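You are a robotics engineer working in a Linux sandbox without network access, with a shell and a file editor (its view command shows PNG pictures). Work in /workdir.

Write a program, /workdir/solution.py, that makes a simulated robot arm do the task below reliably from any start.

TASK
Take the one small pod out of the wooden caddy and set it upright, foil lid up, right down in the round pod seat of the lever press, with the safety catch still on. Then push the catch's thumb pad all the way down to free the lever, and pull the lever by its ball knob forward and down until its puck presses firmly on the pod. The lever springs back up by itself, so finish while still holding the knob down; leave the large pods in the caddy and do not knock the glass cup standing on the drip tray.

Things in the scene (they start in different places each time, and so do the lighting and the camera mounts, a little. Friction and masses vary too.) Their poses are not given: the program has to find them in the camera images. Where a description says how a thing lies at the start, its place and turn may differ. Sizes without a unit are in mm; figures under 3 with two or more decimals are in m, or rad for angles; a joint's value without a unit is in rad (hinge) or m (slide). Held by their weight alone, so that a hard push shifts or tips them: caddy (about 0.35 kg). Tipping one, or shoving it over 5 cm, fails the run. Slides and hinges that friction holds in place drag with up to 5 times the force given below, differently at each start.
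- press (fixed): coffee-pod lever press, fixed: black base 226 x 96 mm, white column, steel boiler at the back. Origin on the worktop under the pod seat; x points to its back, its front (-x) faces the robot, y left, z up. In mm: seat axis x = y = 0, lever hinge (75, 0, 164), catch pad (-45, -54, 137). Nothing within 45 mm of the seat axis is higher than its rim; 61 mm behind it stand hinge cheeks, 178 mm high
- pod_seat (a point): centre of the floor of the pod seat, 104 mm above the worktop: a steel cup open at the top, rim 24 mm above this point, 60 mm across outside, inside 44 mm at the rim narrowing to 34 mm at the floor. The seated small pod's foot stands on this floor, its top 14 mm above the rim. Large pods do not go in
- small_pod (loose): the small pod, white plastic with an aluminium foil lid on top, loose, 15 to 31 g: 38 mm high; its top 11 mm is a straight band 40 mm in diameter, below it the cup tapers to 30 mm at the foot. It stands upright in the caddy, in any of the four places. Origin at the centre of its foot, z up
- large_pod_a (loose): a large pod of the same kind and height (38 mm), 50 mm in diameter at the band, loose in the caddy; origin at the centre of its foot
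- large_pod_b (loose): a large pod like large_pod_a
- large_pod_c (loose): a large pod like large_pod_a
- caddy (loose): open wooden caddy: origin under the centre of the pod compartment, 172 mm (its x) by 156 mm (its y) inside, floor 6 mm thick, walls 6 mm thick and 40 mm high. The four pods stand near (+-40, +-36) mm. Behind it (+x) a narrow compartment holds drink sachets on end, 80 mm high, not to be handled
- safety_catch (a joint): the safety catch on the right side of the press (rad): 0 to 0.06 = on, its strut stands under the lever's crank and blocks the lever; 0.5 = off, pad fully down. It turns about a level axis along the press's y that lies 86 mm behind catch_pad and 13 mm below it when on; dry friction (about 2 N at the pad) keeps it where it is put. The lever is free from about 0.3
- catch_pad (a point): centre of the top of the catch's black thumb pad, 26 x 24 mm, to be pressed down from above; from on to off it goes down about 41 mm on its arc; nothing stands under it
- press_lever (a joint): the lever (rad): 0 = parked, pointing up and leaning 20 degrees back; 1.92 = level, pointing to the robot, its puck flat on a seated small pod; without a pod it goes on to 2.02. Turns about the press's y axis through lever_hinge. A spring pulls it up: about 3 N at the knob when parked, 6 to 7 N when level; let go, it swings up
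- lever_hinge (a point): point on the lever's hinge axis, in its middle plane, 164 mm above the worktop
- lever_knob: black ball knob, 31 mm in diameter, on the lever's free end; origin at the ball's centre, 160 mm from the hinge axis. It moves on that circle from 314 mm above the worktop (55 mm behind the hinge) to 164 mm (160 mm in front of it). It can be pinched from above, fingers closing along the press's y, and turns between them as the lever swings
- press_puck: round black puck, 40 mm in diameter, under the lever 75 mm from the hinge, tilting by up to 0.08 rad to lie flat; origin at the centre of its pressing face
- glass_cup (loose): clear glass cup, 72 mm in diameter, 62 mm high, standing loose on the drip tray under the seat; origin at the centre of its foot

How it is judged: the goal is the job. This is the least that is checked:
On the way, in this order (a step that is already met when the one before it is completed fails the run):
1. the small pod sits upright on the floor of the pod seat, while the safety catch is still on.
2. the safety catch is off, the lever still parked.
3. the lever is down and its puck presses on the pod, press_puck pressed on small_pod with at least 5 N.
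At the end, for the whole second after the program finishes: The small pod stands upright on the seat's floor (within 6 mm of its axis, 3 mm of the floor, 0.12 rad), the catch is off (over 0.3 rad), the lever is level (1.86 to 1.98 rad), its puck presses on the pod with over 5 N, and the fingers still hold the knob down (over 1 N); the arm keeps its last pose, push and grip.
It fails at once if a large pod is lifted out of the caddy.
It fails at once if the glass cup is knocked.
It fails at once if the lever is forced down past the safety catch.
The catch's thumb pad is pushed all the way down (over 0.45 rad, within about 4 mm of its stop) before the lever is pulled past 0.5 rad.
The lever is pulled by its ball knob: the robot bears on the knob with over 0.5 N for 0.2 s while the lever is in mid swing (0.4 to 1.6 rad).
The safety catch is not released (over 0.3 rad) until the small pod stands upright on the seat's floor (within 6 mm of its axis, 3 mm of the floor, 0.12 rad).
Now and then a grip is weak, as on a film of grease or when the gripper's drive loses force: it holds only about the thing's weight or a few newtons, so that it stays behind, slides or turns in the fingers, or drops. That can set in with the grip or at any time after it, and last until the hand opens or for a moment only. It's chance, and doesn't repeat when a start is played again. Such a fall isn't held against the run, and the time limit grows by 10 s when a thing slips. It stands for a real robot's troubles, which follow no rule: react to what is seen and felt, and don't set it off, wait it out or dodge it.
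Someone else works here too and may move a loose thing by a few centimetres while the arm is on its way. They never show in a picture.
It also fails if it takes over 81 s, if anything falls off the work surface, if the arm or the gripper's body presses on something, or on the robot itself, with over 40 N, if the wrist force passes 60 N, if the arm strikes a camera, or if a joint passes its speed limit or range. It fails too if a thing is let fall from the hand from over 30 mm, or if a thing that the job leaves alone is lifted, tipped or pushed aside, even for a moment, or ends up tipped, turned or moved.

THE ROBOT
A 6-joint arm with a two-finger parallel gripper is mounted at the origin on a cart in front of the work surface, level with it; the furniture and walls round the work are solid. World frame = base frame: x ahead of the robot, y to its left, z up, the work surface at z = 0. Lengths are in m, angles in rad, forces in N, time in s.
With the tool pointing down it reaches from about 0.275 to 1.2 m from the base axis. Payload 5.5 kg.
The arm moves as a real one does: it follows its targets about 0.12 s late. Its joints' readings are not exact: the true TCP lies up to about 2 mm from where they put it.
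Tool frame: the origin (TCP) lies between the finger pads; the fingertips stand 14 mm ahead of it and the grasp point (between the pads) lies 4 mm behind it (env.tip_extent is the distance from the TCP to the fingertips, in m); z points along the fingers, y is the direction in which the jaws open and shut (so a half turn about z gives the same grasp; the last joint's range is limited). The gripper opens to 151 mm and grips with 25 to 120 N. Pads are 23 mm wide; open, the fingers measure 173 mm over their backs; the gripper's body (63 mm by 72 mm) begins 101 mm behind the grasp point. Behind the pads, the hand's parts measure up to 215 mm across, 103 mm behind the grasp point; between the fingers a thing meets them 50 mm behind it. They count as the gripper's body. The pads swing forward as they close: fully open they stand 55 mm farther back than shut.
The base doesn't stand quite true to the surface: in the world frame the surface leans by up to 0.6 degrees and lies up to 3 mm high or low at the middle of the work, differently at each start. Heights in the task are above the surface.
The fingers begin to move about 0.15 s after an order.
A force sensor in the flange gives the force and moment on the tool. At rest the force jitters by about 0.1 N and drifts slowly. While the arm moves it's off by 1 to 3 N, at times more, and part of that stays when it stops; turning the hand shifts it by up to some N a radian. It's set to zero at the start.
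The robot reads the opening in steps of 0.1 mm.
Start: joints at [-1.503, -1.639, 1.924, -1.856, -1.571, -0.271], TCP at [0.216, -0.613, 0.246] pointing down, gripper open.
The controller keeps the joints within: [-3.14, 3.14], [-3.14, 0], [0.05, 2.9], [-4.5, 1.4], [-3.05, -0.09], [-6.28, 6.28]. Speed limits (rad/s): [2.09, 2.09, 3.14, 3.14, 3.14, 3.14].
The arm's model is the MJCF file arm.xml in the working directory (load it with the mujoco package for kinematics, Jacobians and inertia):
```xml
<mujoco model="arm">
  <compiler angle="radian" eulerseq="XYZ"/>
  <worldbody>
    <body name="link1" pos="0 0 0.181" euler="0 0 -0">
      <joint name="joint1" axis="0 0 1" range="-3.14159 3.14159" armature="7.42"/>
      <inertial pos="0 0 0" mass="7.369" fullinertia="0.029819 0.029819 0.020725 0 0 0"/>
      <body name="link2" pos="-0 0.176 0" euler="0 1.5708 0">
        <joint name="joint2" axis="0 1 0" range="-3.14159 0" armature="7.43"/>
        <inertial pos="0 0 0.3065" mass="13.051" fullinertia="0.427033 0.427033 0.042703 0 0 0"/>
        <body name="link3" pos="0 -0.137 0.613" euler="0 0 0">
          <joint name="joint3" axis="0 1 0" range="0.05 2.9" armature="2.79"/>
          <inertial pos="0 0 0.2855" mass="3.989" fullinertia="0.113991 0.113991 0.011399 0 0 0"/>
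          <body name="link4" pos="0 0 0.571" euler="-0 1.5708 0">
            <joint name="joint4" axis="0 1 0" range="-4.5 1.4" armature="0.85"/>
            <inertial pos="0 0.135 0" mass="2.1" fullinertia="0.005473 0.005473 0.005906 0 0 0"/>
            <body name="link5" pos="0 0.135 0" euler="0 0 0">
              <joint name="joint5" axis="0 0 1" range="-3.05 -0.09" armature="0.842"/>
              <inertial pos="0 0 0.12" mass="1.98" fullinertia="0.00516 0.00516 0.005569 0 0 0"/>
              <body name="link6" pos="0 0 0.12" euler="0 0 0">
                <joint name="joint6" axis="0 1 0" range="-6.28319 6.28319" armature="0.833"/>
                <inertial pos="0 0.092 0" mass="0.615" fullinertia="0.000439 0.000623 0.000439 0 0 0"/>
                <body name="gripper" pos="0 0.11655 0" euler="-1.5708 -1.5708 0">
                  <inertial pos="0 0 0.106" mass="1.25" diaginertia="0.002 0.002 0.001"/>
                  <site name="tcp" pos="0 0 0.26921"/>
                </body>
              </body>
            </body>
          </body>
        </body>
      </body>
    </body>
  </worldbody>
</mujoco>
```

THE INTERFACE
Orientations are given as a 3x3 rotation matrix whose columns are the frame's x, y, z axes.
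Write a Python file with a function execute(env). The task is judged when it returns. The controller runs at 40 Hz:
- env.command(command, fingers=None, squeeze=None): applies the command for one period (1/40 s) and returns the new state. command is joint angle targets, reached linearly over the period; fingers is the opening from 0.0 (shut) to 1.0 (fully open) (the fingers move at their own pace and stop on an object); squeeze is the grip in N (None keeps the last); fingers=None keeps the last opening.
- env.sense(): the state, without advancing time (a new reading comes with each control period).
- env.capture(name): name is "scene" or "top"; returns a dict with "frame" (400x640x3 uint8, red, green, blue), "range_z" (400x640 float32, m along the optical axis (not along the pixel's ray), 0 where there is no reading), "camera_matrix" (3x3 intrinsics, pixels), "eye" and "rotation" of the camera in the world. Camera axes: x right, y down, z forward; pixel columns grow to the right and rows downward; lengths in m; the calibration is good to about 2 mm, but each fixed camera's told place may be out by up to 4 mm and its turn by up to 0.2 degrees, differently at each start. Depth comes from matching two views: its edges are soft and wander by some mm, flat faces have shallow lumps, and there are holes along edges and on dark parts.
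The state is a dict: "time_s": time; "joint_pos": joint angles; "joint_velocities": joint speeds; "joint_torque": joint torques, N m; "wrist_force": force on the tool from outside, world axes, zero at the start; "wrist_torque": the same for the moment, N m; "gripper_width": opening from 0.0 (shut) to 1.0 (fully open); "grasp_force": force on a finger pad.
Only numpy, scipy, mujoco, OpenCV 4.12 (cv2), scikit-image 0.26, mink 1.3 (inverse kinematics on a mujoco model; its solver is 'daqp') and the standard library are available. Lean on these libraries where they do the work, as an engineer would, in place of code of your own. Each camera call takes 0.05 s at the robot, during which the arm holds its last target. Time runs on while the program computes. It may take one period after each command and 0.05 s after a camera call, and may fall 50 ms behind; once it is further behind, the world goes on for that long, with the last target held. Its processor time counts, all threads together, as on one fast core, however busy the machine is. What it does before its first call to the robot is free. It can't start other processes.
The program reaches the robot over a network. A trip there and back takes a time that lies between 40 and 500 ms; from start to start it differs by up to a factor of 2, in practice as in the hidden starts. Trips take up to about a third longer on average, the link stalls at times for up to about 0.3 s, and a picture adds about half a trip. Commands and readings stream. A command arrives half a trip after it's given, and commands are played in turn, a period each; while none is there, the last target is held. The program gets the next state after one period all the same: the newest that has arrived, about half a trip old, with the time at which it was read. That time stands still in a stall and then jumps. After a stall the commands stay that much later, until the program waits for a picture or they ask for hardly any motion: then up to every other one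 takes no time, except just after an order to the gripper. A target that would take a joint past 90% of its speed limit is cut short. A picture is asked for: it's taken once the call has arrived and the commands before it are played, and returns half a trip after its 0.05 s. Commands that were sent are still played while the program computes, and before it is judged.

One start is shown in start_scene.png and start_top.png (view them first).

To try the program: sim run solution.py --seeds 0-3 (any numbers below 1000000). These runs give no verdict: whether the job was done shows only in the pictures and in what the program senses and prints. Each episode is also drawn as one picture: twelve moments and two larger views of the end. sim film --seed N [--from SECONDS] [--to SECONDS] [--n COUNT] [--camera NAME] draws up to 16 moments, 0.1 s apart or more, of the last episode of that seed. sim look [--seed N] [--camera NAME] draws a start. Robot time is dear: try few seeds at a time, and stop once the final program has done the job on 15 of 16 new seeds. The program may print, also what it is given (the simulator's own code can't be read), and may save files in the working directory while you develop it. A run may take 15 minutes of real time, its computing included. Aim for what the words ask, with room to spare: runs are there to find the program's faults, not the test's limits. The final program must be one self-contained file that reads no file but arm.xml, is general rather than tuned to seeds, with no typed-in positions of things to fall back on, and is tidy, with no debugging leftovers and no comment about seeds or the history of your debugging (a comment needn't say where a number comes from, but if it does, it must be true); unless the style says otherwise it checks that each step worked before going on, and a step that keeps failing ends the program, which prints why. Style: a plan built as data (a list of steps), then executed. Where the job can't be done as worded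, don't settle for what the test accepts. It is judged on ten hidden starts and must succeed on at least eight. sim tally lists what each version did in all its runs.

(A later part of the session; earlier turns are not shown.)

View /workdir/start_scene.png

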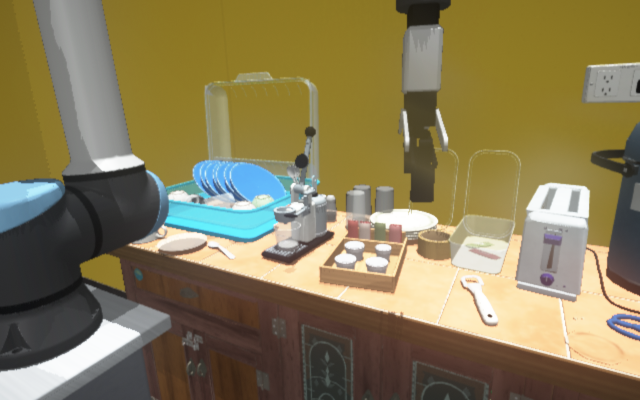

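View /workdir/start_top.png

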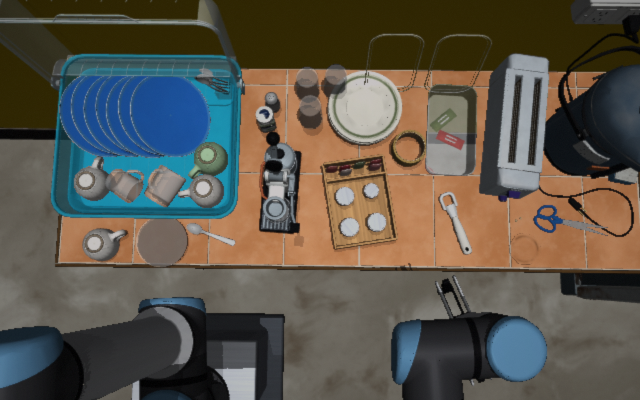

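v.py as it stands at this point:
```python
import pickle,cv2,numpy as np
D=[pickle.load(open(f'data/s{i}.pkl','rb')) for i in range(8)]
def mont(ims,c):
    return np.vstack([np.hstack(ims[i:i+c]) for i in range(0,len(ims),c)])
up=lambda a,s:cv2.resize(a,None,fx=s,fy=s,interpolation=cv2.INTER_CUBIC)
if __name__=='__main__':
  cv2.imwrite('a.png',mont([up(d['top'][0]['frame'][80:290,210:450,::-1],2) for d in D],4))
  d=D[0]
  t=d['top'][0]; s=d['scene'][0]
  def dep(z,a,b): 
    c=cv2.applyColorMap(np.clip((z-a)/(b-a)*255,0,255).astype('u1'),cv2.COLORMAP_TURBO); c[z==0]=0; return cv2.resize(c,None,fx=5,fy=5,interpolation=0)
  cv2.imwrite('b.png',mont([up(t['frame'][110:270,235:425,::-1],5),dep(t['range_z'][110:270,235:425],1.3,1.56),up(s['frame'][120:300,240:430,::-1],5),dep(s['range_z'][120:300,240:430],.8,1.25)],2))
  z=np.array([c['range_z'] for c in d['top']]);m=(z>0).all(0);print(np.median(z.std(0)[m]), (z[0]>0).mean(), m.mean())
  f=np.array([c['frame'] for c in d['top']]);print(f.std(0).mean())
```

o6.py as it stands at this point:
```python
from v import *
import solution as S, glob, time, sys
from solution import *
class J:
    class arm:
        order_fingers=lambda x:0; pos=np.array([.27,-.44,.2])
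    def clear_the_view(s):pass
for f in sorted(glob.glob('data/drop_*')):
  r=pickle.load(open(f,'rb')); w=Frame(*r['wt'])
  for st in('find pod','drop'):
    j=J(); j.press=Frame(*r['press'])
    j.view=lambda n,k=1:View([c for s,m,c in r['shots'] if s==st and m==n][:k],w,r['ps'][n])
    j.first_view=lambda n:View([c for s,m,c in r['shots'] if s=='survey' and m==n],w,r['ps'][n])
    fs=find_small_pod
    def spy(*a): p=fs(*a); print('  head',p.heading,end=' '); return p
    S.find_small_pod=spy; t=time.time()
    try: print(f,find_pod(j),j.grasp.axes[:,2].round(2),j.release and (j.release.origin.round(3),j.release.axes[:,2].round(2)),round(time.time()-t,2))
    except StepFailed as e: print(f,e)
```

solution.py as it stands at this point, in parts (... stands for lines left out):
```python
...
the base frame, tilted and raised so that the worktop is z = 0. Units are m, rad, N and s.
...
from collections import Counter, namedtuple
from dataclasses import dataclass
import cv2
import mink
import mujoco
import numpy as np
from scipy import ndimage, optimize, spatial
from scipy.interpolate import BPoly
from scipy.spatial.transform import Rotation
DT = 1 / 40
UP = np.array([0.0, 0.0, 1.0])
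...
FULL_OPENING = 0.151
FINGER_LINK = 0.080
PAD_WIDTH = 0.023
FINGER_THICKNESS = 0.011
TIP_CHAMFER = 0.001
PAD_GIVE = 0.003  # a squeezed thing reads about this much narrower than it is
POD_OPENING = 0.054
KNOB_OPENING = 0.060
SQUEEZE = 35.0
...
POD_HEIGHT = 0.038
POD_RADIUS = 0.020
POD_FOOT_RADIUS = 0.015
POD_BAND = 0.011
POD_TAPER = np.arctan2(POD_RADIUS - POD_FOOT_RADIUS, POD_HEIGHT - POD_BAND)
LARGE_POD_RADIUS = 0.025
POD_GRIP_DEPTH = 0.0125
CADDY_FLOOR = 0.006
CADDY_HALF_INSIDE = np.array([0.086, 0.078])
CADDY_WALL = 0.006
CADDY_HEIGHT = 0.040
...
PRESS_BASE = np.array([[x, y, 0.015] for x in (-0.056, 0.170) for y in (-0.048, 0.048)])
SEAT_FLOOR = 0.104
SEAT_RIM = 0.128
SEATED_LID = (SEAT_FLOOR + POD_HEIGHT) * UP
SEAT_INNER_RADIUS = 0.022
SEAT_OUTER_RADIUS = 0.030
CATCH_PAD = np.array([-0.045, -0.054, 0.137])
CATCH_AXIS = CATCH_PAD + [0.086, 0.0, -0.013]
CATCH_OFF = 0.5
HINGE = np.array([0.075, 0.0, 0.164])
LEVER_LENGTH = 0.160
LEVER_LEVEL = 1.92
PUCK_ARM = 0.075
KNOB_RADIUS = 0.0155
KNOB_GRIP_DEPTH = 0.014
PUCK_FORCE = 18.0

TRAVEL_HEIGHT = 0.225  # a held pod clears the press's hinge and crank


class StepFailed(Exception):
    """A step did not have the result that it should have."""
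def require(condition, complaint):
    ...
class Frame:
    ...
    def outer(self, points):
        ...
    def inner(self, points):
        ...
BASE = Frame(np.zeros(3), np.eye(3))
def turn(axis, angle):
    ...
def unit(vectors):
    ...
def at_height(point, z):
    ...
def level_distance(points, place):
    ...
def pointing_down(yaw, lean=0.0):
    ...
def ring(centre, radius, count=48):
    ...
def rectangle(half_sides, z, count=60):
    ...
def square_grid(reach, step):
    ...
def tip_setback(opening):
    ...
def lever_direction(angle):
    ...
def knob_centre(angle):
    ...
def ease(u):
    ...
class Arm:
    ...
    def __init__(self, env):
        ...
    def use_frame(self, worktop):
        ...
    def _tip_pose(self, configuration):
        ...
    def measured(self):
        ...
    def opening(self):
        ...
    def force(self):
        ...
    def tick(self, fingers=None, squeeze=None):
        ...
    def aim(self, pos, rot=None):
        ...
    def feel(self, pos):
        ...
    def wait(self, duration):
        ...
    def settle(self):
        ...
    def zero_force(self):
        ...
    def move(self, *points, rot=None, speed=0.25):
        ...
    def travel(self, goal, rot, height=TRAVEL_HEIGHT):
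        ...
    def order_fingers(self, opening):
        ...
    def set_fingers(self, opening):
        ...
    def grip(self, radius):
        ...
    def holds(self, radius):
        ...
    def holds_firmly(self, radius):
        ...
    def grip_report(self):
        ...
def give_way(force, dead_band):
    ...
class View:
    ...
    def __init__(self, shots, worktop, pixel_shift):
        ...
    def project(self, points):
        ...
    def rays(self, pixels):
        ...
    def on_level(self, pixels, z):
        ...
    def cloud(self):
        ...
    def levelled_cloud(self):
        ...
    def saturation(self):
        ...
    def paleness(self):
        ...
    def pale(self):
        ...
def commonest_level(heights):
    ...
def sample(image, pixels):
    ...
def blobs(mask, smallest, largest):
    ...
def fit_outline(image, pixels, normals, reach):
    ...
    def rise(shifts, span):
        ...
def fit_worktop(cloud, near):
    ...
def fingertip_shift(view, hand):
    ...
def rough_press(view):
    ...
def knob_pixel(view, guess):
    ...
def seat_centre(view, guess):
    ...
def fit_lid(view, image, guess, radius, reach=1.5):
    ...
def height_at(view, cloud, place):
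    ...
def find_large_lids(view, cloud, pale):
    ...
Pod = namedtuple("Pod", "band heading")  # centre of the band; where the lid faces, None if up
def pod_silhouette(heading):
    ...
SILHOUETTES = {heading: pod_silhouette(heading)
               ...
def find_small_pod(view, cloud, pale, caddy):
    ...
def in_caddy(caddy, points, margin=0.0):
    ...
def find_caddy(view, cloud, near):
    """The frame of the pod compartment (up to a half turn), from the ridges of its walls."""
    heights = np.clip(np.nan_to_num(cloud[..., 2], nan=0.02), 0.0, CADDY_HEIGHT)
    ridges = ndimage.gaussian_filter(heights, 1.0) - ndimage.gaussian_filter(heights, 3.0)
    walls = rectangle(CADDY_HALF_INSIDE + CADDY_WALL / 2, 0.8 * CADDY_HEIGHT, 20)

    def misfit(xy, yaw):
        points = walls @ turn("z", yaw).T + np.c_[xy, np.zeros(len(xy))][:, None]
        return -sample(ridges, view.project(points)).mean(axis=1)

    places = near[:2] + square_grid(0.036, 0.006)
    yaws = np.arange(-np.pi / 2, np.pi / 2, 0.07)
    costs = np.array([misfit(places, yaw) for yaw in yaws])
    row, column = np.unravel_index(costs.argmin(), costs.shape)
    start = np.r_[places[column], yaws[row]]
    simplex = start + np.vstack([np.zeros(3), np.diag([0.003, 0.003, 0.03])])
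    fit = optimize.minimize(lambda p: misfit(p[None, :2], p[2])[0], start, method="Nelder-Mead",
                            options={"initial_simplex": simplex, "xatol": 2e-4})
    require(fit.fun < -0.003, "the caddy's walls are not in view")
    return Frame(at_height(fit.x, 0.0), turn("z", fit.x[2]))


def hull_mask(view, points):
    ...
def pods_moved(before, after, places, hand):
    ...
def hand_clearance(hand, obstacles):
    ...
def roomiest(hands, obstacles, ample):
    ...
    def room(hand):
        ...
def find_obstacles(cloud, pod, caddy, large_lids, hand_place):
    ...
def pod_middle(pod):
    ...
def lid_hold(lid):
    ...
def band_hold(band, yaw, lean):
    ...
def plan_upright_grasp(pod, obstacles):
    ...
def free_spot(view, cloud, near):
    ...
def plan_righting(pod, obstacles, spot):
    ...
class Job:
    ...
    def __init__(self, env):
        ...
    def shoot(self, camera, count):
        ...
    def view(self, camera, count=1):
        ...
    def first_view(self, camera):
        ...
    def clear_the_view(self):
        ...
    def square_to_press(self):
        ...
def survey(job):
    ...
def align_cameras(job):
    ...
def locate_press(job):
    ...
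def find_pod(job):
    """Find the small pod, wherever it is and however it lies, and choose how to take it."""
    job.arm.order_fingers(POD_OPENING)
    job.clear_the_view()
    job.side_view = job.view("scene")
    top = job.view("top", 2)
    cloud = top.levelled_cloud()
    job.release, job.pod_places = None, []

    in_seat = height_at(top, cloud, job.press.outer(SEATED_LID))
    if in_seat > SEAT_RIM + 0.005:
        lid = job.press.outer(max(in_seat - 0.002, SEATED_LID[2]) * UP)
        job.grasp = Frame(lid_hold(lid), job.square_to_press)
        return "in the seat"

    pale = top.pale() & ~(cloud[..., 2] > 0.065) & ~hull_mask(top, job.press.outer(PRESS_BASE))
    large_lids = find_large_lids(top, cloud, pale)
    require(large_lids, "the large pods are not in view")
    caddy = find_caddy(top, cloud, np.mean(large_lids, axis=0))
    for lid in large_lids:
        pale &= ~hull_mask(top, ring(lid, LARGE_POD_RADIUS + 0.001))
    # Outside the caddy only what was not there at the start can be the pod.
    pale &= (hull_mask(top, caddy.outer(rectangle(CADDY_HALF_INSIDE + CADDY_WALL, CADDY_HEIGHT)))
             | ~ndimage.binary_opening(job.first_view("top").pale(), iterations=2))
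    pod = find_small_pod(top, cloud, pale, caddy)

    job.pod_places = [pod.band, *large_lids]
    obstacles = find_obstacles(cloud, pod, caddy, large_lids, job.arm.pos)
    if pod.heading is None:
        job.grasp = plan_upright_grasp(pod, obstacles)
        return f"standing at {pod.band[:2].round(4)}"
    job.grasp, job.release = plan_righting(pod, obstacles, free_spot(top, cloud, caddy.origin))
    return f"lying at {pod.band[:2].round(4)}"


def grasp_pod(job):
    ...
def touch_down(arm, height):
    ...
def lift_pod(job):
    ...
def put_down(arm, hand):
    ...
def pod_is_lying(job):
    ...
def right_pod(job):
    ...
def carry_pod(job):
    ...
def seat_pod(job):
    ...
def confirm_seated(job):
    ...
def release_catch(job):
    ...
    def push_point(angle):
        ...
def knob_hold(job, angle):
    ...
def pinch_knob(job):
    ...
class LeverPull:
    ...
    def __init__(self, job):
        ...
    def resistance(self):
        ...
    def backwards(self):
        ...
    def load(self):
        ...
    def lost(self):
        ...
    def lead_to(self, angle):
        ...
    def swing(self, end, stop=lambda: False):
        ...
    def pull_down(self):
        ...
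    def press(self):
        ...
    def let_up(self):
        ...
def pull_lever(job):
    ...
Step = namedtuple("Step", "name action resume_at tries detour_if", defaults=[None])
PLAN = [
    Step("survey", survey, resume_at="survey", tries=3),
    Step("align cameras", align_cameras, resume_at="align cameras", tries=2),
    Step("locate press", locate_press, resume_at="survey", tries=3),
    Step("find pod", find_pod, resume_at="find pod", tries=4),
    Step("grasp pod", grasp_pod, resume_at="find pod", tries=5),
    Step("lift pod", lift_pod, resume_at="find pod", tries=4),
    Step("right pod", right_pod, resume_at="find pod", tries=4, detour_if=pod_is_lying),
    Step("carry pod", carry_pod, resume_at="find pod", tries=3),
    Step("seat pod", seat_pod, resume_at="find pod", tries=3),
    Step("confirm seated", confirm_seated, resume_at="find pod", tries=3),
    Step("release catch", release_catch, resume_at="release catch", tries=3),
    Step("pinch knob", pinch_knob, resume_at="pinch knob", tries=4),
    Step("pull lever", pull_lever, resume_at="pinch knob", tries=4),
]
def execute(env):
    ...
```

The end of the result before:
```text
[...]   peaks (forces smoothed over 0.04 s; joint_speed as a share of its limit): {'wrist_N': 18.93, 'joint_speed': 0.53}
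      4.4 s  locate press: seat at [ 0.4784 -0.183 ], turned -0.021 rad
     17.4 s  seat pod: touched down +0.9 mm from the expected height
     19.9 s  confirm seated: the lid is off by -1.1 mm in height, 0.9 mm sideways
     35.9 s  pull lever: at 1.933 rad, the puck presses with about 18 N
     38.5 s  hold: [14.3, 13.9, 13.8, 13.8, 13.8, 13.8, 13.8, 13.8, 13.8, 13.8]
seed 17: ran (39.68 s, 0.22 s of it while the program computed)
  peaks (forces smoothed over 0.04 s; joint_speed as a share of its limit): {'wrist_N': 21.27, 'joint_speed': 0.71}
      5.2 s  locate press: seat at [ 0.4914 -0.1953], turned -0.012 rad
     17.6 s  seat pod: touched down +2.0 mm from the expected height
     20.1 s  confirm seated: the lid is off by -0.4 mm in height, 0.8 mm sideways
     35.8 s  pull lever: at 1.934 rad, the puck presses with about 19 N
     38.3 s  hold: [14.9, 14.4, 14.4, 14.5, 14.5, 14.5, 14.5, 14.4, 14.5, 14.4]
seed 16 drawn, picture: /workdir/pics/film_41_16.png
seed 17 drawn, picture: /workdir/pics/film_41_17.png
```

```bash
cd /workdir; sed -i 's/^PUCK_FORCE = 18.0/PUCK_FORCE = 20.0/' solution.py; sim run solution.py --seeds 100-107 > f1.txt; grep -v -e ': done' -e 'locate press: seat' -e 'pinch knob: the' -e 'grasp pod: the' f1.txt
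```

```text
seed 100: ran (43.77 s, 0.38 s of it while the program computed)
  peaks (forces smoothed over 0.04 s; joint_speed as a share of its limit): {'wrist_N': 20.19, 'joint_speed': 0.7}
  printed:
      7.1 s  find pod: standing at [ 0.4611 -0.4316]
     11.9 s  grasp pod: FAILED, the fingers are 39.6 mm apart and press with 1 N
     14.5 s  find pod: standing at [ 0.4601 -0.4309]
     24.2 s  seat pod: touched down +2.4 mm from the expected height
     26.6 s  confirm seated: the lid is off by -1.7 mm in height, 1.3 mm sideways
     32.7 s  release catch: stopped -1.0 mm from the expected stop with 14.1 N, dragged with 5.4 N
     42.4 s  pull lever: at 1.935 rad, the puck presses with about 19 N
seed 101: ran (36.78 s, 0.16 s of it while the program computed)
  peaks (forces smoothed over 0.04 s; joint_speed as a share of its limit): {'wrist_N': 21.71, 'joint_speed': 0.51}
  printed:
      7.4 s  find pod: standing at [ 0.5192 -0.3902]
     17.6 s  seat pod: touched down +0.9 mm from the expected height
     19.8 s  confirm seated: the lid is off by -0.9 mm in height, 1.0 mm sideways
     25.7 s  release catch: stopped -0.2 mm from the expected stop with 15.7 N, dragged with 7.0 N
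     35.4 s  pull lever: at 1.933 rad, the puck presses with about 22 N
seed 102: ran (45.65 s, 0.39 s of it while the program computed)
  peaks (forces smoothed over 0.04 s; joint_speed as a share of its limit): {'wrist_N': 21.75, 'joint_speed': 0.52}
  printed:
      7.6 s  find pod: standing at [ 0.5535 -0.3874]
     12.5 s  grasp pod: FAILED, the fingers are 39.2 mm apart and press with 5 N
     15.4 s  find pod: standing at [ 0.5526 -0.3865]
     25.8 s  seat pod: touched down +0.3 mm from the expected height
     28.4 s  confirm seated: the lid is off by +0.5 mm in height, 1.6 mm sideways
     34.6 s  release catch: stopped -0.6 mm from the expected stop with 12.5 N, dragged with 4.1 N
     44.3 s  pull lever: at 1.933 rad, the puck presses with about 22 N
seed 103: ran (39.09 s, 0.55 s of it while the program computed)
  peaks (forces smoothed over 0.04 s; joint_speed as a share of its limit): {'wrist_N': 19.99, 'joint_speed': 0.52}
  printed:
      7.5 s  find pod: FAILED, there is no room for the fingers beside the pod
      8.2 s  find pod: FAILED, there is no room for the fingers beside the pod
      8.8 s  find pod: standing at [ 0.4667 -0.3341]
     19.4 s  seat pod: touched down +0.2 mm from the expected height
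     21.9 s  confirm seated: the lid is off by -1.8 mm in height, 1.0 mm sideways
     28.1 s  release catch: stopped -0.9 mm from the expected stop with 10.8 N, dragged with 1.8 N
     37.7 s  pull lever: at 1.935 rad, the puck presses with about 21 N
seed 104: ran (36.81 s, 0.24 s of it while the program computed)
  peaks (forces smoothed over 0.04 s; joint_speed as a share of its limit): {'wrist_N': 20.85, 'joint_speed': 0.5}
  printed:
      6.9 s  find pod: standing at [ 0.5076 -0.3447]
     17.3 s  seat pod: touched down +0.3 mm from the expected height
     19.6 s  confirm seated: the lid is off by -1.5 mm in height, 0.3 mm sideways
     25.8 s  release catch: stopped -1.4 mm from the expected stop with 12.8 N, dragged with 4.2 N
     35.5 s  pull lever: at 1.936 rad, the puck presses with about 20 N
seed 105: ran (38.68 s, 0.21 s of it while the program computed)
  peaks (forces smoothed over 0.04 s; joint_speed as a share of its limit): {'wrist_N': 22.76, 'joint_speed': 0.53}
  printed:
      7.6 s  find pod: standing at [ 0.4401 -0.3982]
     19.0 s  seat pod: touched down -2.1 mm from the expected height
     21.4 s  confirm seated: the lid is off by -0.1 mm in height, 1.0 mm sideways
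     27.6 s  release catch: stopped -1.0 mm from the expected stop with 14.3 N, dragged with 5.2 N
     37.3 s  pull lever: at 1.936 rad, the puck presses with about 24 N
seed 106: ran (38.43 s, 0.26 s of it while the program computed)
  peaks (forces smoothed over 0.04 s; joint_speed as a share of its limit): {'wrist_N': 24.51, 'joint_speed': 0.55}
  printed:
      7.9 s  find pod: standing at [ 0.4525 -0.3379]
     18.2 s  seat pod: touched down +0.6 mm from the expected height
     21.0 s  confirm seated: the lid is off by -0.9 mm in height, 1.5 mm sideways
     27.3 s  release catch: stopped -1.0 mm from the expected stop with 17.3 N, dragged with 8.6 N
     37.1 s  pull lever: at 1.936 rad, the puck presses with about 24 N
seed 107: ran (36.96 s, 0.23 s of it while the program computed)
  peaks (forces smoothed over 0.04 s; joint_speed as a share of its limit): {'wrist_N': 23.12, 'joint_speed': 0.53}
  printed:
      7.3 s  find pod: standing at [ 0.4889 -0.5252]
     17.5 s  seat pod: touched down +1.2 mm from the expected height
     19.9 s  confirm seated: the lid is off by +0.9 mm in height, 1.0 mm sideways
     26.0 s  release catch: stopped -1.4 mm from the expected stop with 15.5 N, dragged with 7.1 N
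     35.6 s  pull lever: at 1.933 rad, the puck presses with about 19 N
seed 100 drawn, picture: /workdir/pics/film_49_100.png
seed 101 drawn, picture: /workdir/pics/film_49_101.png
seed 102 drawn, picture: /workdir/pics/film_49_102.png
seed 103 drawn, picture: /workdir/pics/film_49_103.png
seed 104 drawn, picture: /workdir/pics/film_49_104.png
seed 105 drawn, picture: /workdir/pics/film_49_105.png
seed 106 drawn, picture: /workdir/pics/film_49_106.png
seed 107 drawn, picture: /workdir/pics/film_49_107.png
8 run
```

```bash
cd /workdir; cat solution.py - tail.py > dev.py <<'E'

_pu=plan_upright_grasp; _fc=find_caddy
def find_caddy(*a):
    c=_fc(*a); print('   caddy',c.origin.round(4),c.axes[:,0].round(2),a[2].round(3)); return c
def plan_upright_grasp(pod,o):
    n=o[level_distance(o,pod.band)<.036]; print('  ',pod.band.round(3),len(n),(n[:4]).round(3).tolist()); return _pu(pod,o)
PLAN[3:]=[PLAN[3]._replace(tries=6)]*4
E
sim run dev.py --seeds 103
```

```text
seed 103: ran (13.9 s, 1.33 s of it while the program computed)
  peaks (forces smoothed over 0.04 s; joint_speed as a share of its limit): {'wrist_N': 2.02, 'joint_speed': 0.52}
  printed:
      0.6 s  survey: done
      4.3 s  align cameras: done
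      4.3 s  locate press: seat at [ 0.427  -0.1965], turned 0.175 rad
       caddy [ 0.545  -0.3858  0.    ] [ 0.98 -0.22 -0.  ] [ 0.51  -0.391  0.044]
       [ 0.467 -0.334  0.039] 106 [[0.476, -0.301, 0.04], [0.476, -0.303, 0.04], [0.475, -0.306, 0.04], [0.474, -0.309, 0.04]]
      7.5 s  find pod: FAILED, there is no room for the fingers beside the pod
       caddy [ 0.502  -0.3753  0.    ] [ 0.98 -0.22 -0.  ] [ 0.509 -0.391  0.044]
       [ 0.467 -0.334  0.039] 0 []
      8.1 s  find pod: standing at [ 0.4667 -0.3341]
       caddy [ 0.5465 -0.3857  0.    ] [ 0.98 -0.22 -0.  ] [ 0.51  -0.391  0.044]
      8.8 s  find pod: FAILED, the small pod is not in view
       caddy [ 0.5463 -0.3854  0.    ] [ 0.98 -0.22 -0.  ] [ 0.509 -0.391  0.044]
       [ 0.467 -0.334  0.039] 108 [[0.477, -0.301, 0.04], [0.476, -0.303, 0.04], [0.476, -0.306, 0.04], [0.475, -0.308, 0.04]]
      9.4 s  find pod: FAILED, there is no room for the fingers beside the pod
       caddy [ 0.5459 -0.3852  0.    ] [ 0.98 -0.22 -0.  ] [ 0.51  -0.391  0.044]
       [ 0.467 -0.334  0.039] 108 [[0.477, -0.3, 0.04], [0.476, -0.303, 0.04], [0.476, -0.305, 0.04], [0.475, -0.308, 0.04]]
     10.0 s  find pod: FAILED, there is no room for the fingers beside the pod
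       caddy [ 0.5462 -0.3855  0.    ] [ 0.98 -0.22 -0.  ] [ 0.51  -0.391  0.044]
       [ 0.467 -0.334  0.039] 108 [[0.477, -0.301, 0.04], [0.477, -0.303, 0.04], [0.476, -0.306, 0.04], [0.475, -0.308, 0.04]]
     10.7 s  find pod: FAILED, there is no room for the fingers beside the pod
       caddy [ 0.5015 -0.3763  0.    ] [ 0.97 -0.23 -0.  ] [ 0.51  -0.391  0.044]
       [ 0.467 -0.334  0.039] 0 []
     11.3 s  find pod: standing at [ 0.4667 -0.3341]
       caddy [ 0.5013 -0.3762  0.    ] [ 0.98 -0.21 -0.  ] [ 0.51  -0.391  0.044]
       [ 0.467 -0.334  0.039] 0 []
     11.9 s  find pod: standing at [ 0.4667 -0.3341]
       caddy [ 0.5458 -0.3859  0.    ] [ 0.98 -0.2  -0.  ] [ 0.51  -0.391  0.044]
       [ 0.467 -0.334  0.039] 108 [[0.476, -0.3, 0.04], [0.475, -0.302, 0.04], [0.475, -0.305, 0.04], [0.474, -0.307, 0.04]]
     12.6 s  find pod: FAILED, there is no room for the fingers beside the pod
    Giving up: 'find pod' did not work in 6 tries (FAILED, there is no room for the fingers beside the pod).
    data/r_217146.pkl [ 0.     0.    -0.003] [-0.0066 -0.0049  1.    ]
seed 103 drawn, picture: /workdir/pics/film_50_103.png
1 run
```

```bash
cd /workdir; python - <<'E'
s=open('solution.py').read()
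def rep(a,b):
    global s
    assert a in s,a; s=s.replace(a,b)
rep("(up to a half turn), from the ridges of its walls.","(up to a half turn): four ridges round a low floor.")
rep('''    walls = rectangle(CADDY_HALF_INSIDE + CADDY_WALL / 2, 0.8 * CADDY_HEIGHT, 20)
''','''    ridges = 0.005 * np.tanh(ridges / 0.005)  # or the tall sachets would outweigh a wall
    walls = rectangle(CADDY_HALF_INSIDE + CADDY_WALL / 2, 0.8 * CADDY_HEIGHT, 20)
    floor = rectangle(CADDY_HALF_INSIDE - 0.01, CADDY_FLOOR, 10)
''')
rep('''        points = walls @ turn("z", yaw).T + np.c_[xy, np.zeros(len(xy))][:, None]
        return -sample(ridges, view.project(points)).mean(axis=1)
''','''        def mean_along(image, outline):
            points = outline @ turn("z", yaw).T + np.c_[xy, np.zeros(len(xy))][:, None]
            return sample(image, view.project(points)).mean(axis=1)

        return 0.2 * mean_along(raised, floor) - mean_along(ridges, walls)
''')
rep("    walls = rectangle(CADDY_HALF_INSIDE + CADDY_WALL / 2","    raised = np.maximum(heights - 3 * CADDY_FLOOR, 0.0)\n    walls = rectangle(CADDY_HALF_INSIDE + CADDY_WALL / 2")
rep('''    for lid in large_lids:
        pale &=''','''    require(in_caddy(caddy, large_lids, margin=-0.02).all(), "the caddy's walls do not fit its pods")
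    for lid in large_lids:
        pale &=''')
open('solution.py','w').write(s)
E
cat > o11.py <<'E'
from v import *
import solution as S, glob
from solution import *
class J:
    class arm:
        order_fingers=lambda x:0; pos=np.array([.27,-.44,.225])
    def clear_the_view(s):pass
mn=optimize.minimize; fs=find_small_pod; ro=roomiest; o=[]
def m2(*a,**k): r=mn(*a,**k); o.append(round(r.fun*1e3,1)); return r
def f2(v,cl,p,c):
    P=fs(v,cl,p,c); L=find_large_lids(v,cl,v.pale()); o.append(((np.abs(c.inner(L)[:,:2])-[.04,.036]).__abs__().max()*1e3).round(1)); o.append(len(L)); o.append(P.heading and round(P.heading,2)); o.append(round(1e3*(height_at(v,cl,P.band)-.006))); return P
def r2(*a,**k): r=ro(*a,**k); o.append(round(r[1]*1e3,1)); return r
S.optimize.minimize=m2; S.find_small_pod=f2; S.roomiest=r2
for f in sorted(glob.glob('data/r_*')):
  r=pickle.load(open(f,'rb')); w=Frame(*r['wt']); T=[c for s,m,c in r['shots'] if s=='find pod' and m=='top']
  for i in range(0,len(T),2):
    j=J(); j.press=Frame(*r['press']); j.view=lambda n,k=1:View(T[i:i+2],w,r['ps']['top']); o.clear()
    j.first_view=lambda n:View([c for s,m,c in r['shots'] if s=='survey' and m==n],w,r['ps'][n])
    try: print(f,find_pod(j),*o)
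    except StepFailed as e: print(f,e,*o)
E
python o11.py; python o6.py | grep -c -e standing -e lying
```

```text
data/r_114796.pkl standing at [ 0.4095 -0.4537] -3.9 2.7 3 None 37 9.0
data/r_139598.pkl standing at [ 0.4232 -0.4784] -4.1 5.1 3 None 35 8.3
data/r_145379.pkl standing at [ 0.4522 -0.3697] -3.8 2.2 3 None 38 9.0
data/r_180660.pkl standing at [ 0.5075 -0.4496] -4.1 2.7 3 None 39 8.8
data/r_186091.pkl standing at [ 0.5254 -0.4182] -4.0 2.5 3 None 37 9.0
data/r_186091.pkl standing at [ 0.5254 -0.4182] -4.0 2.6 3 None 38 9.0
data/r_201687.pkl standing at [ 0.4183 -0.3607] -3.8 1.9 3 None 36 7.6
data/r_217146.pkl standing at [ 0.4667 -0.3341] -3.4 2.3 3 None 35 9.0
data/r_217146.pkl standing at [ 0.4667 -0.3341] -3.6 3.6 3 None 37 9.0
data/r_217146.pkl standing at [ 0.4667 -0.3341] -3.7 3.4 3 None 36 8.5
data/r_217146.pkl standing at [ 0.4667 -0.3341] -3.7 2.8 3 None 36 9.0
data/r_217146.pkl standing at [ 0.4667 -0.3341] -3.6 2.7 3 None 35 9.0
data/r_217146.pkl standing at [ 0.4667 -0.3341] -3.6 3.0 3 None 36 8.9
data/r_217146.pkl standing at [ 0.4667 -0.3341] -3.5 2.7 3 None 35 8.7
data/r_217146.pkl standing at [ 0.4667 -0.3341] -3.7 3.4 3 None 36 8.4
data/r_217146.pkl standing at [ 0.4667 -0.3341] -3.4 2.9 3 None 37 8.9
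data/r_225001.pkl standing at [ 0.5205 -0.3931] -4.1 3.1 3 None 35 9.0
data/r_245974.pkl standing at [ 0.4212 -0.366 ] -3.7 2.4 3 None 38 9.0
data/r_245974.pkl lying at [ 0.4285 -0.2946] -3.8 2.1 3 -1.66 25 -12.5 -8.0 8.4 25.0
data/r_245974.pkl lying at [ 0.481 -0.553] -3.8 2.4 3 -2.01 25 10.0 25.0
data/r_245974.pkl standing at [ 0.4077 -0.5734] -3.9 3.1 3 None 29 9.0
data/r_248615.pkl standing at [ 0.4921 -0.4223] -3.1 7.3 3 None 38 9.0
data/r_277230.pkl standing at [ 0.5289 -0.3994] -4.1 2.8 3 None 37 8.0
data/r_359238.pkl standing at [ 0.5149 -0.4366] -3.8 1.7 3 None 37 9.0
data/r_375916.pkl standing at [ 0.4832 -0.3912] -3.8 1.8 3 None 35 9.0
data/r_378410.pkl standing at [ 0.4437 -0.3858] -4.1 2.6 3 None 37 9.0
data/r_392921.pkl standing at [ 0.4979 -0.5081] -4.1 1.6 3 None 40 8.9
data/r_407644.pkl standing at [ 0.4923 -0.3969] -4.0 1.8 3 None 38 9.0
data/r_407644.pkl standing at [ 0.4922 -0.3969] -4.0 2.1 3 None 37 9.0
data/r_411562.pkl standing at [ 0.4909 -0.4369] -4.0 3.2 3 None 36 9.0
data/r_508248.pkl standing at [ 0.5261 -0.4395] -4.0 5.2 3 None 36 9.0
data/r_533058.pkl standing at [ 0.559  -0.3416] -3.8 2.0 3 None 36 9.0
data/r_551319.pkl standing at [ 0.4177 -0.4438] -4.2 4.0 3 None 36 9.0
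data/r_551319.pkl standing at [ 0.4171 -0.4423] -3.9 4.0 3 None 36 9.0
data/r_986586.pkl standing at [ 0.5021 -0.4645] -4.1 2.9 3 None 34 9.0
12
```

```bash
cd /workdir; python - <<'E'
s=open('solution.py').read()
i=s.index("    places = near[:2] + square_grid(0.036"); j=s.index("    return Frame(at_height(fit.x")
s=s[:i]+'''    def refine(start):
        simplex = start + np.vstack([np.zeros(3), np.diag([0.003, 0.003, 0.03])])
        return optimize.minimize(lambda p: misfit(p[None, :2], p[2])[0], start, method="Nelder-Mead",
                                 options={"initial_simplex": simplex, "xatol": 2e-4})

    places = near[:2] + square_grid(0.036, 0.006)
    yaws = np.arange(-np.pi / 2, np.pi / 2, 0.07)
    costs = np.array([misfit(places, yaw) for yaw in yaws])
    # The compartment is nearly square, so several of the best turns are followed up.
    fit = min((refine(np.r_[places[costs[row].argmin()], yaws[row]])
               for row in np.argsort(costs.min(axis=1))[:5]), key=lambda result: result.fun)
    require(fit.fun < -0.002, "the caddy's walls are not in view")
'''+s[j:]
open('solution.py','w').write(s)
E
python o11.py > o11.txt; grep 248615 o11.txt; grep -c -e standing -e lying o11.txt; wc -l o11.txt
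sim run solution.py --seeds 200-207 > f2.txt; grep -v -e ': done' -e 'locate press: seat' -e 'pinch knob: the' -e 'grasp pod: the' -e printed f2.txt
```

```text
data/r_248615.pkl standing at [ 0.4921 -0.4223] -3.1 -3.1 -3.1 -3.1 -1.0 7.3 3 None 38 9.0
35
35 o11.txt
seed 200: ran (37.29 s, 0.31 s of it while the program computed)
  peaks (forces smoothed over 0.04 s; joint_speed as a share of its limit): {'wrist_N': 22.67, 'joint_speed': 0.53}
      7.6 s  find pod: standing at [ 0.4548 -0.4645]
     17.8 s  seat pod: touched down +1.6 mm from the expected height
     20.2 s  confirm seated: the lid is off by -0.2 mm in height, 1.0 mm sideways
     26.3 s  release catch: stopped -0.7 mm from the expected stop with 13.7 N, dragged with 3.9 N
     35.9 s  pull lever: at 1.935 rad, the puck presses with about 23 N
seed 201: ran (44.41 s, 0.54 s of it while the program computed)
  peaks (forces smoothed over 0.04 s; joint_speed as a share of its limit): {'wrist_N': 21.78, 'joint_speed': 0.52}
      7.6 s  find pod: standing at [ 0.4609 -0.3136]
     12.3 s  grasp pod: FAILED, the fingers are 39.6 mm apart and press with 1 N
     15.1 s  find pod: standing at [ 0.4607 -0.3132]
     25.2 s  seat pod: touched down +0.5 mm from the expected height
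     27.6 s  confirm seated: the lid is off by -2.2 mm in height, 1.2 mm sideways
     33.4 s  release catch: stopped +0.5 mm from the expected stop with 16.4 N, dragged with 8.2 N
     43.1 s  pull lever: at 1.935 rad, the puck presses with about 19 N
seed 202: ran (55.73 s, 0.8 s of it while the program computed)
  peaks (forces smoothed over 0.04 s; joint_speed as a share of its limit): {'wrist_N': 21.02, 'joint_speed': 0.6}
      7.4 s  find pod: standing at [ 0.4234 -0.3465]
     15.9 s  lift pod: FAILED, the fingers are 38.5 mm apart and press with 18 N
     18.7 s  find pod: standing at [ 0.4231 -0.3463]
     23.6 s  grasp pod: FAILED, the fingers are 39.4 mm apart and press with 4 N
     26.4 s  find pod: standing at [ 0.423  -0.3463]
     36.6 s  seat pod: touched down +0.4 mm from the expected height
     38.9 s  confirm seated: the lid is off by -1.8 mm in height, 1.7 mm sideways
     44.8 s  release catch: stopped -0.4 mm from the expected stop with 11.0 N, dragged with 2.7 N
     54.4 s  pull lever: at 1.935 rad, the puck presses with about 20 N
seed 203: ran (38.24 s, 0.27 s of it while the program computed)
  peaks (forces smoothed over 0.04 s; joint_speed as a share of its limit): {'wrist_N': 21.19, 'joint_speed': 0.53}
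      7.5 s  find pod: standing at [ 0.5565 -0.3509]
     18.7 s  seat pod: touched down +0.0 mm from the expected height
     21.2 s  confirm seated: the lid is off by -0.2 mm in height, 1.0 mm sideways
     27.2 s  release catch: stopped +0.0 mm from the expected stop with 10.9 N, dragged with 2.6 N
     36.9 s  pull lever: at 1.937 rad, the puck presses with about 21 N
seed 204: ran (38.51 s, 0.3 s of it while the program computed)
  peaks (forces smoothed over 0.04 s; joint_speed as a share of its limit): {'wrist_N': 22.89, 'joint_speed': 0.54}
      7.5 s  find pod: standing at [ 0.4978 -0.374 ]
     18.5 s  seat pod: touched down -2.8 mm from the expected height
     21.1 s  confirm seated: the lid is off by -0.2 mm in height, 1.1 mm sideways
     27.6 s  release catch: stopped -2.1 mm from the expected stop with 14.3 N, dragged with 6.0 N
     37.2 s  pull lever: at 1.936 rad, the puck presses with about 20 N
seed 205: ran (37.01 s, 0.31 s of it while the program computed)
  peaks (forces smoothed over 0.04 s; joint_speed as a share of its limit): {'wrist_N': 22.3, 'joint_speed': 0.53}
      7.4 s  find pod: standing at [ 0.4102 -0.4856]
     17.6 s  seat pod: touched down +0.5 mm from the expected height
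     20.0 s  confirm seated: the lid is off by -4.0 mm in height, 1.7 mm sideways
     26.1 s  release catch: stopped -0.7 mm from the expected stop with 16.6 N, dragged with 7.5 N
     35.7 s  pull lever: at 1.934 rad, the puck presses with about 21 N
seed 206: ran (37.48 s, 0.28 s of it while the program computed)
  peaks (forces smoothed over 0.04 s; joint_speed as a share of its limit): {'wrist_N': 21.63, 'joint_speed': 0.53}
      7.6 s  find pod: standing at [ 0.4864 -0.42  ]
     17.5 s  seat pod: touched down +1.2 mm from the expected height
     19.9 s  confirm seated: the lid is off by -2.5 mm in height, 1.3 mm sideways
     26.4 s  release catch: stopped -2.6 mm from the expected stop with 11.1 N, dragged with 2.5 N
     36.1 s  pull lever: at 1.936 rad, the puck presses with about 19 N
seed 207: ran (36.96 s, 0.19 s of it while the program computed)
  peaks (forces smoothed over 0.04 s; joint_speed as a share of its limit): {'wrist_N': 19.53, 'joint_speed': 0.77}
      7.2 s  find pod: standing at [ 0.4945 -0.379 ]
     17.4 s  seat pod: touched down +1.0 mm from the expected height
     19.7 s  confirm seated: the lid is off by -1.2 mm in height, 0.6 mm sideways
     25.9 s  release catch: stopped -1.7 mm from the expected stop with 13.2 N, dragged with 4.3 N
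     35.6 s  pull lever: at 1.935 rad, the puck presses with about 20 N
seed 200 drawn, picture: /workdir/pics/film_58_200.png
seed 201 drawn, picture: /workdir/pics/film_58_201.png
seed 202 drawn, picture: /workdir/pics/film_58_202.png
seed 203 drawn, picture: /workdir/pics/film_58_203.png
seed 204 drawn, picture: /workdir/pics/film_58_204.png
seed 205 drawn, picture: /workdir/pics/film_58_205.png
seed 206 drawn, picture: /workdir/pics/film_58_206.png
seed 207 drawn, picture: /workdir/pics/film_58_207.png
8 run
```

```bash
cd /workdir; sed "s/data\/r_\*/data\/r_248615*/; s/o.append(len(L));/o.append((c.axes[:2,0].round(2),(c.inner(L)[:,:2]*1e3).round().tolist()));/" o11.py > o12.py; python o12.py
sim run solution.py --seeds 208-215 > f3.txt; grep -v -e ': done' -e 'locate press: seat' -e 'pinch knob: the' -e 'grasp pod: the' -e printed f3.txt
```

```text
data/r_248615.pkl standing at [ 0.4921 -0.4223] -3.1 -3.1 -3.1 -3.1 -1.0 7.3 (array([1.  , 0.09]), [[38.0, 39.0], [-42.0, -36.0], [-47.0, 35.0]]) None 38 9.0
seed 208: ran (36.96 s, 0.27 s of it while the program computed)
  peaks (forces smoothed over 0.04 s; joint_speed as a share of its limit): {'wrist_N': 19.79, 'joint_speed': 0.71}
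      7.4 s  find pod: standing at [ 0.4947 -0.3964]
     17.5 s  seat pod: touched down +0.7 mm from the expected height
     19.8 s  confirm seated: the lid is off by +0.7 mm in height, 1.6 mm sideways
     25.8 s  release catch: stopped -0.5 mm from the expected stop with 14.0 N, dragged with 5.6 N
     35.6 s  pull lever: at 1.934 rad, the puck presses with about 20 N
seed 209: ran (37.7 s, 0.3 s of it while the program computed)
  peaks (forces smoothed over 0.04 s; joint_speed as a share of its limit): {'wrist_N': 21.56, 'joint_speed': 0.65}
      7.4 s  find pod: standing at [ 0.462  -0.4428]
     17.9 s  seat pod: touched down +0.9 mm from the expected height
     20.4 s  confirm seated: the lid is off by -0.8 mm in height, 1.3 mm sideways
     26.7 s  release catch: stopped -1.2 mm from the expected stop with 13.8 N, dragged with 5.3 N
     36.3 s  pull lever: at 1.936 rad, the puck presses with about 20 N
seed 210: ran (37.28 s, 0.31 s of it while the program computed)
  peaks (forces smoothed over 0.04 s; joint_speed as a share of its limit): {'wrist_N': 21.28, 'joint_speed': 0.58}
      7.6 s  find pod: standing at [ 0.5297 -0.4301]
     17.7 s  seat pod: touched down +1.7 mm from the expected height
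     20.0 s  confirm seated: the lid is off by -1.4 mm in height, 1.1 mm sideways
     26.4 s  release catch: stopped -2.8 mm from the expected stop with 13.0 N, dragged with 3.7 N
     35.9 s  pull lever: at 1.934 rad, the puck presses with about 22 N
seed 211: ran (49.32 s, 0.53 s of it while the program computed)
  peaks (forces smoothed over 0.04 s; joint_speed as a share of its limit): {'wrist_N': 21.62, 'joint_speed': 0.75}
      7.8 s  find pod: standing at [ 0.5051 -0.376 ]
     16.3 s  lift pod: FAILED, the fingers are 38.3 mm apart and press with 21 N
     19.3 s  find pod: standing at [ 0.5052 -0.3758]
     29.4 s  seat pod: touched down +0.3 mm from the expected height
     31.9 s  confirm seated: the lid is off by -2.3 mm in height, 1.4 mm sideways
     38.3 s  release catch: stopped -0.9 mm from the expected stop with 15.9 N, dragged with 7.3 N
     48.0 s  pull lever: at 1.935 rad, the puck presses with about 22 N
seed 212: ran (37.12 s, 0.27 s of it while the program computed)
  peaks (forces smoothed over 0.04 s; joint_speed as a share of its limit): {'wrist_N': 20.62, 'joint_speed': 0.71}
      7.3 s  find pod: standing at [ 0.5125 -0.4333]
     17.8 s  seat pod: touched down +0.7 mm from the expected height
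     20.2 s  confirm seated: the lid is off by -0.1 mm in height, 2.7 mm sideways
     26.1 s  release catch: stopped -0.3 mm from the expected stop with 14.9 N, dragged with 6.7 N
     35.8 s  pull lever: at 1.935 rad, the puck presses with about 21 N
seed 213: ran (38.63 s, 0.23 s of it while the program computed)
  peaks (forces smoothed over 0.04 s; joint_speed as a share of its limit): {'wrist_N': 21.92, 'joint_speed': 0.69}
      7.6 s  find pod: standing at [ 0.4608 -0.3243]
     18.9 s  seat pod: touched down +0.4 mm from the expected height
     21.4 s  confirm seated: the lid is off by -0.1 mm in height, 1.6 mm sideways
     27.6 s  release catch: stopped -1.6 mm from the expected stop with 14.6 N, dragged with 6.0 N
     37.3 s  pull lever: at 1.936 rad, the puck presses with about 21 N
seed 214: ran (36.79 s, 0.25 s of it while the program computed)
  peaks (forces smoothed over 0.04 s; joint_speed as a share of its limit): {'wrist_N': 20.24, 'joint_speed': 0.53}
      7.4 s  find pod: standing at [ 0.5061 -0.4768]
     17.5 s  seat pod: touched down +1.8 mm from the expected height
     19.8 s  confirm seated: the lid is off by +2.2 mm in height, 1.6 mm sideways
     25.9 s  release catch: stopped -1.2 mm from the expected stop with 11.3 N, dragged with 2.7 N
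     35.5 s  pull lever: at 1.935 rad, the puck presses with about 20 N
seed 215: ran (37.38 s, 0.29 s of it while the program computed)
  peaks (forces smoothed over 0.04 s; joint_speed as a share of its limit): {'wrist_N': 22.7, 'joint_speed': 0.52}
      7.9 s  find pod: standing at [ 0.4239 -0.4332]
     17.9 s  seat pod: touched down +0.8 mm from the expected height
     20.3 s  confirm seated: the lid is off by -1.1 mm in height, 0.8 mm sideways
     26.4 s  release catch: stopped -0.8 mm from the expected stop with 15.7 N, dragged with 6.7 N
     36.0 s  pull lever: at 1.934 rad, the puck presses with about 22 N
seed 208 drawn, picture: /workdir/pics/film_66_208.png
seed 209 drawn, picture: /workdir/pics/film_66_209.png
seed 210 drawn, picture: /workdir/pics/film_66_210.png
seed 211 drawn, picture: /workdir/pics/film_66_211.png
seed 212 drawn, picture: /workdir/pics/film_66_212.png
seed 213 drawn, picture: /workdir/pics/film_66_213.png
seed 214 drawn, picture: /workdir/pics/film_66_214.png
seed 215 drawn, picture: /workdir/pics/film_66_215.png
8 run
```

```bash
cd /workdir; python - <<'E'
from v import *
ims=[]
for s in range(200,216):
    i=cv2.imread(f'pics/film_{58 if s<208 else 66}_{s}.png'); ims.append(up(i[865:1035,765:1015],2))
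cv2.imwrite('ends.png',mont(ims,4))
E
mkdir -p dev; mv o*.py o11.txt v*.py grab.py exp1.py drop.py slip.py tail.py dev.py f?.txt looks.txt a.png b.png data dev/; rm -rf __pycache__; sim tally | tail -8; grep -n -i -e seed -e debug -e 'open(' solution.py; for n in $(grep -oP '^(def |    def |class )?\K[A-Za-z_]+(?=\(| =|:)' solution.py | sort -u); do [ $(grep -cw $n solution.py) -lt 2 ] && echo unused $n; done; ls
```

View /workdir/ends.png

```text
version 7, dev.py: 3 runs, on seeds 2,6-7; peak wrist force 23 N, highest fall 133 mm, largest shift of a thing to be left alone 0 mm
version 8, dev.py: 8 runs, on seeds 8-15; peak wrist force 47 N, highest fall 1063 mm, largest shift of a thing to be left alone 0 mm
version 9, dev.py: 5 runs, on seeds 15,20,23,25,30; peak wrist force 21 N, highest fall 0 mm, largest shift of a thing to be left alone 0 mm
version 10, dev.py: 2 runs, on seeds 6-7; peak wrist force 20 N, highest fall 0 mm, largest shift of a thing to be left alone 0 mm
version 11, dev.py: 2 runs, on seeds 16-17; peak wrist force 21 N, highest fall 0 mm, largest shift of a thing to be left alone 0 mm
version 12, solution.py: 8 runs, on seeds 100-107; peak wrist force 24 N, highest fall 0 mm, largest shift of a thing to be left alone 0 mm
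version 13, dev.py: 1 runs, on seeds 103; peak wrist force 2 N, highest fall 0 mm, largest shift of a thing to be left alone 0 mm
version 14, solution.py as it stands: 16 runs, on seeds 200-215; peak wrist force 23 N, highest fall 0 mm, largest shift of a thing to be left alone 0 mm
arm.xml
dev
ends.png
lg.py
pics
solution.py
start_scene.png
start_top.png
```

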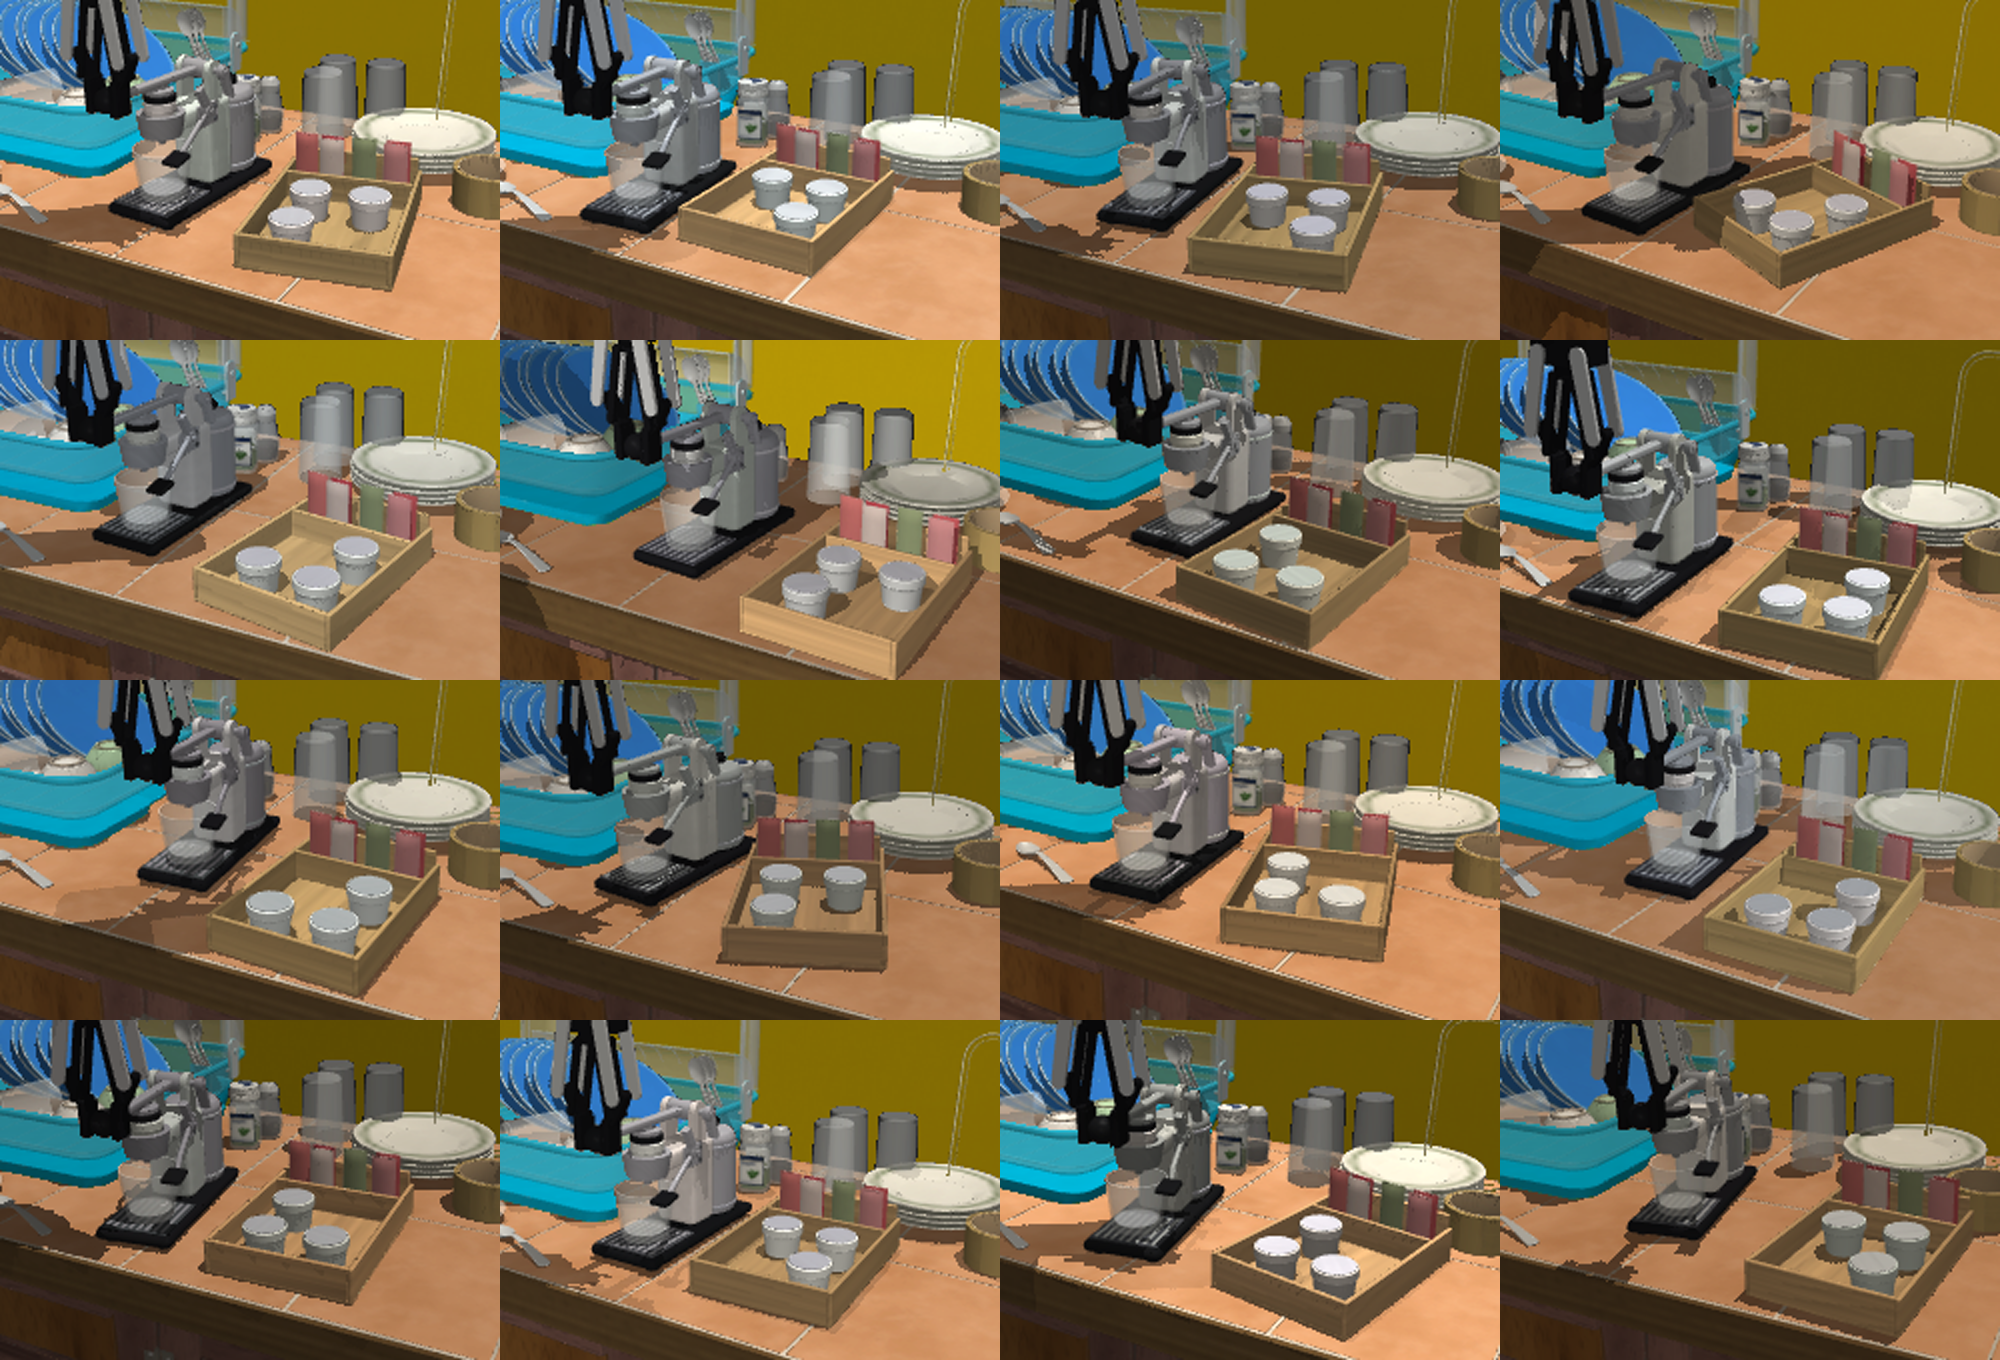

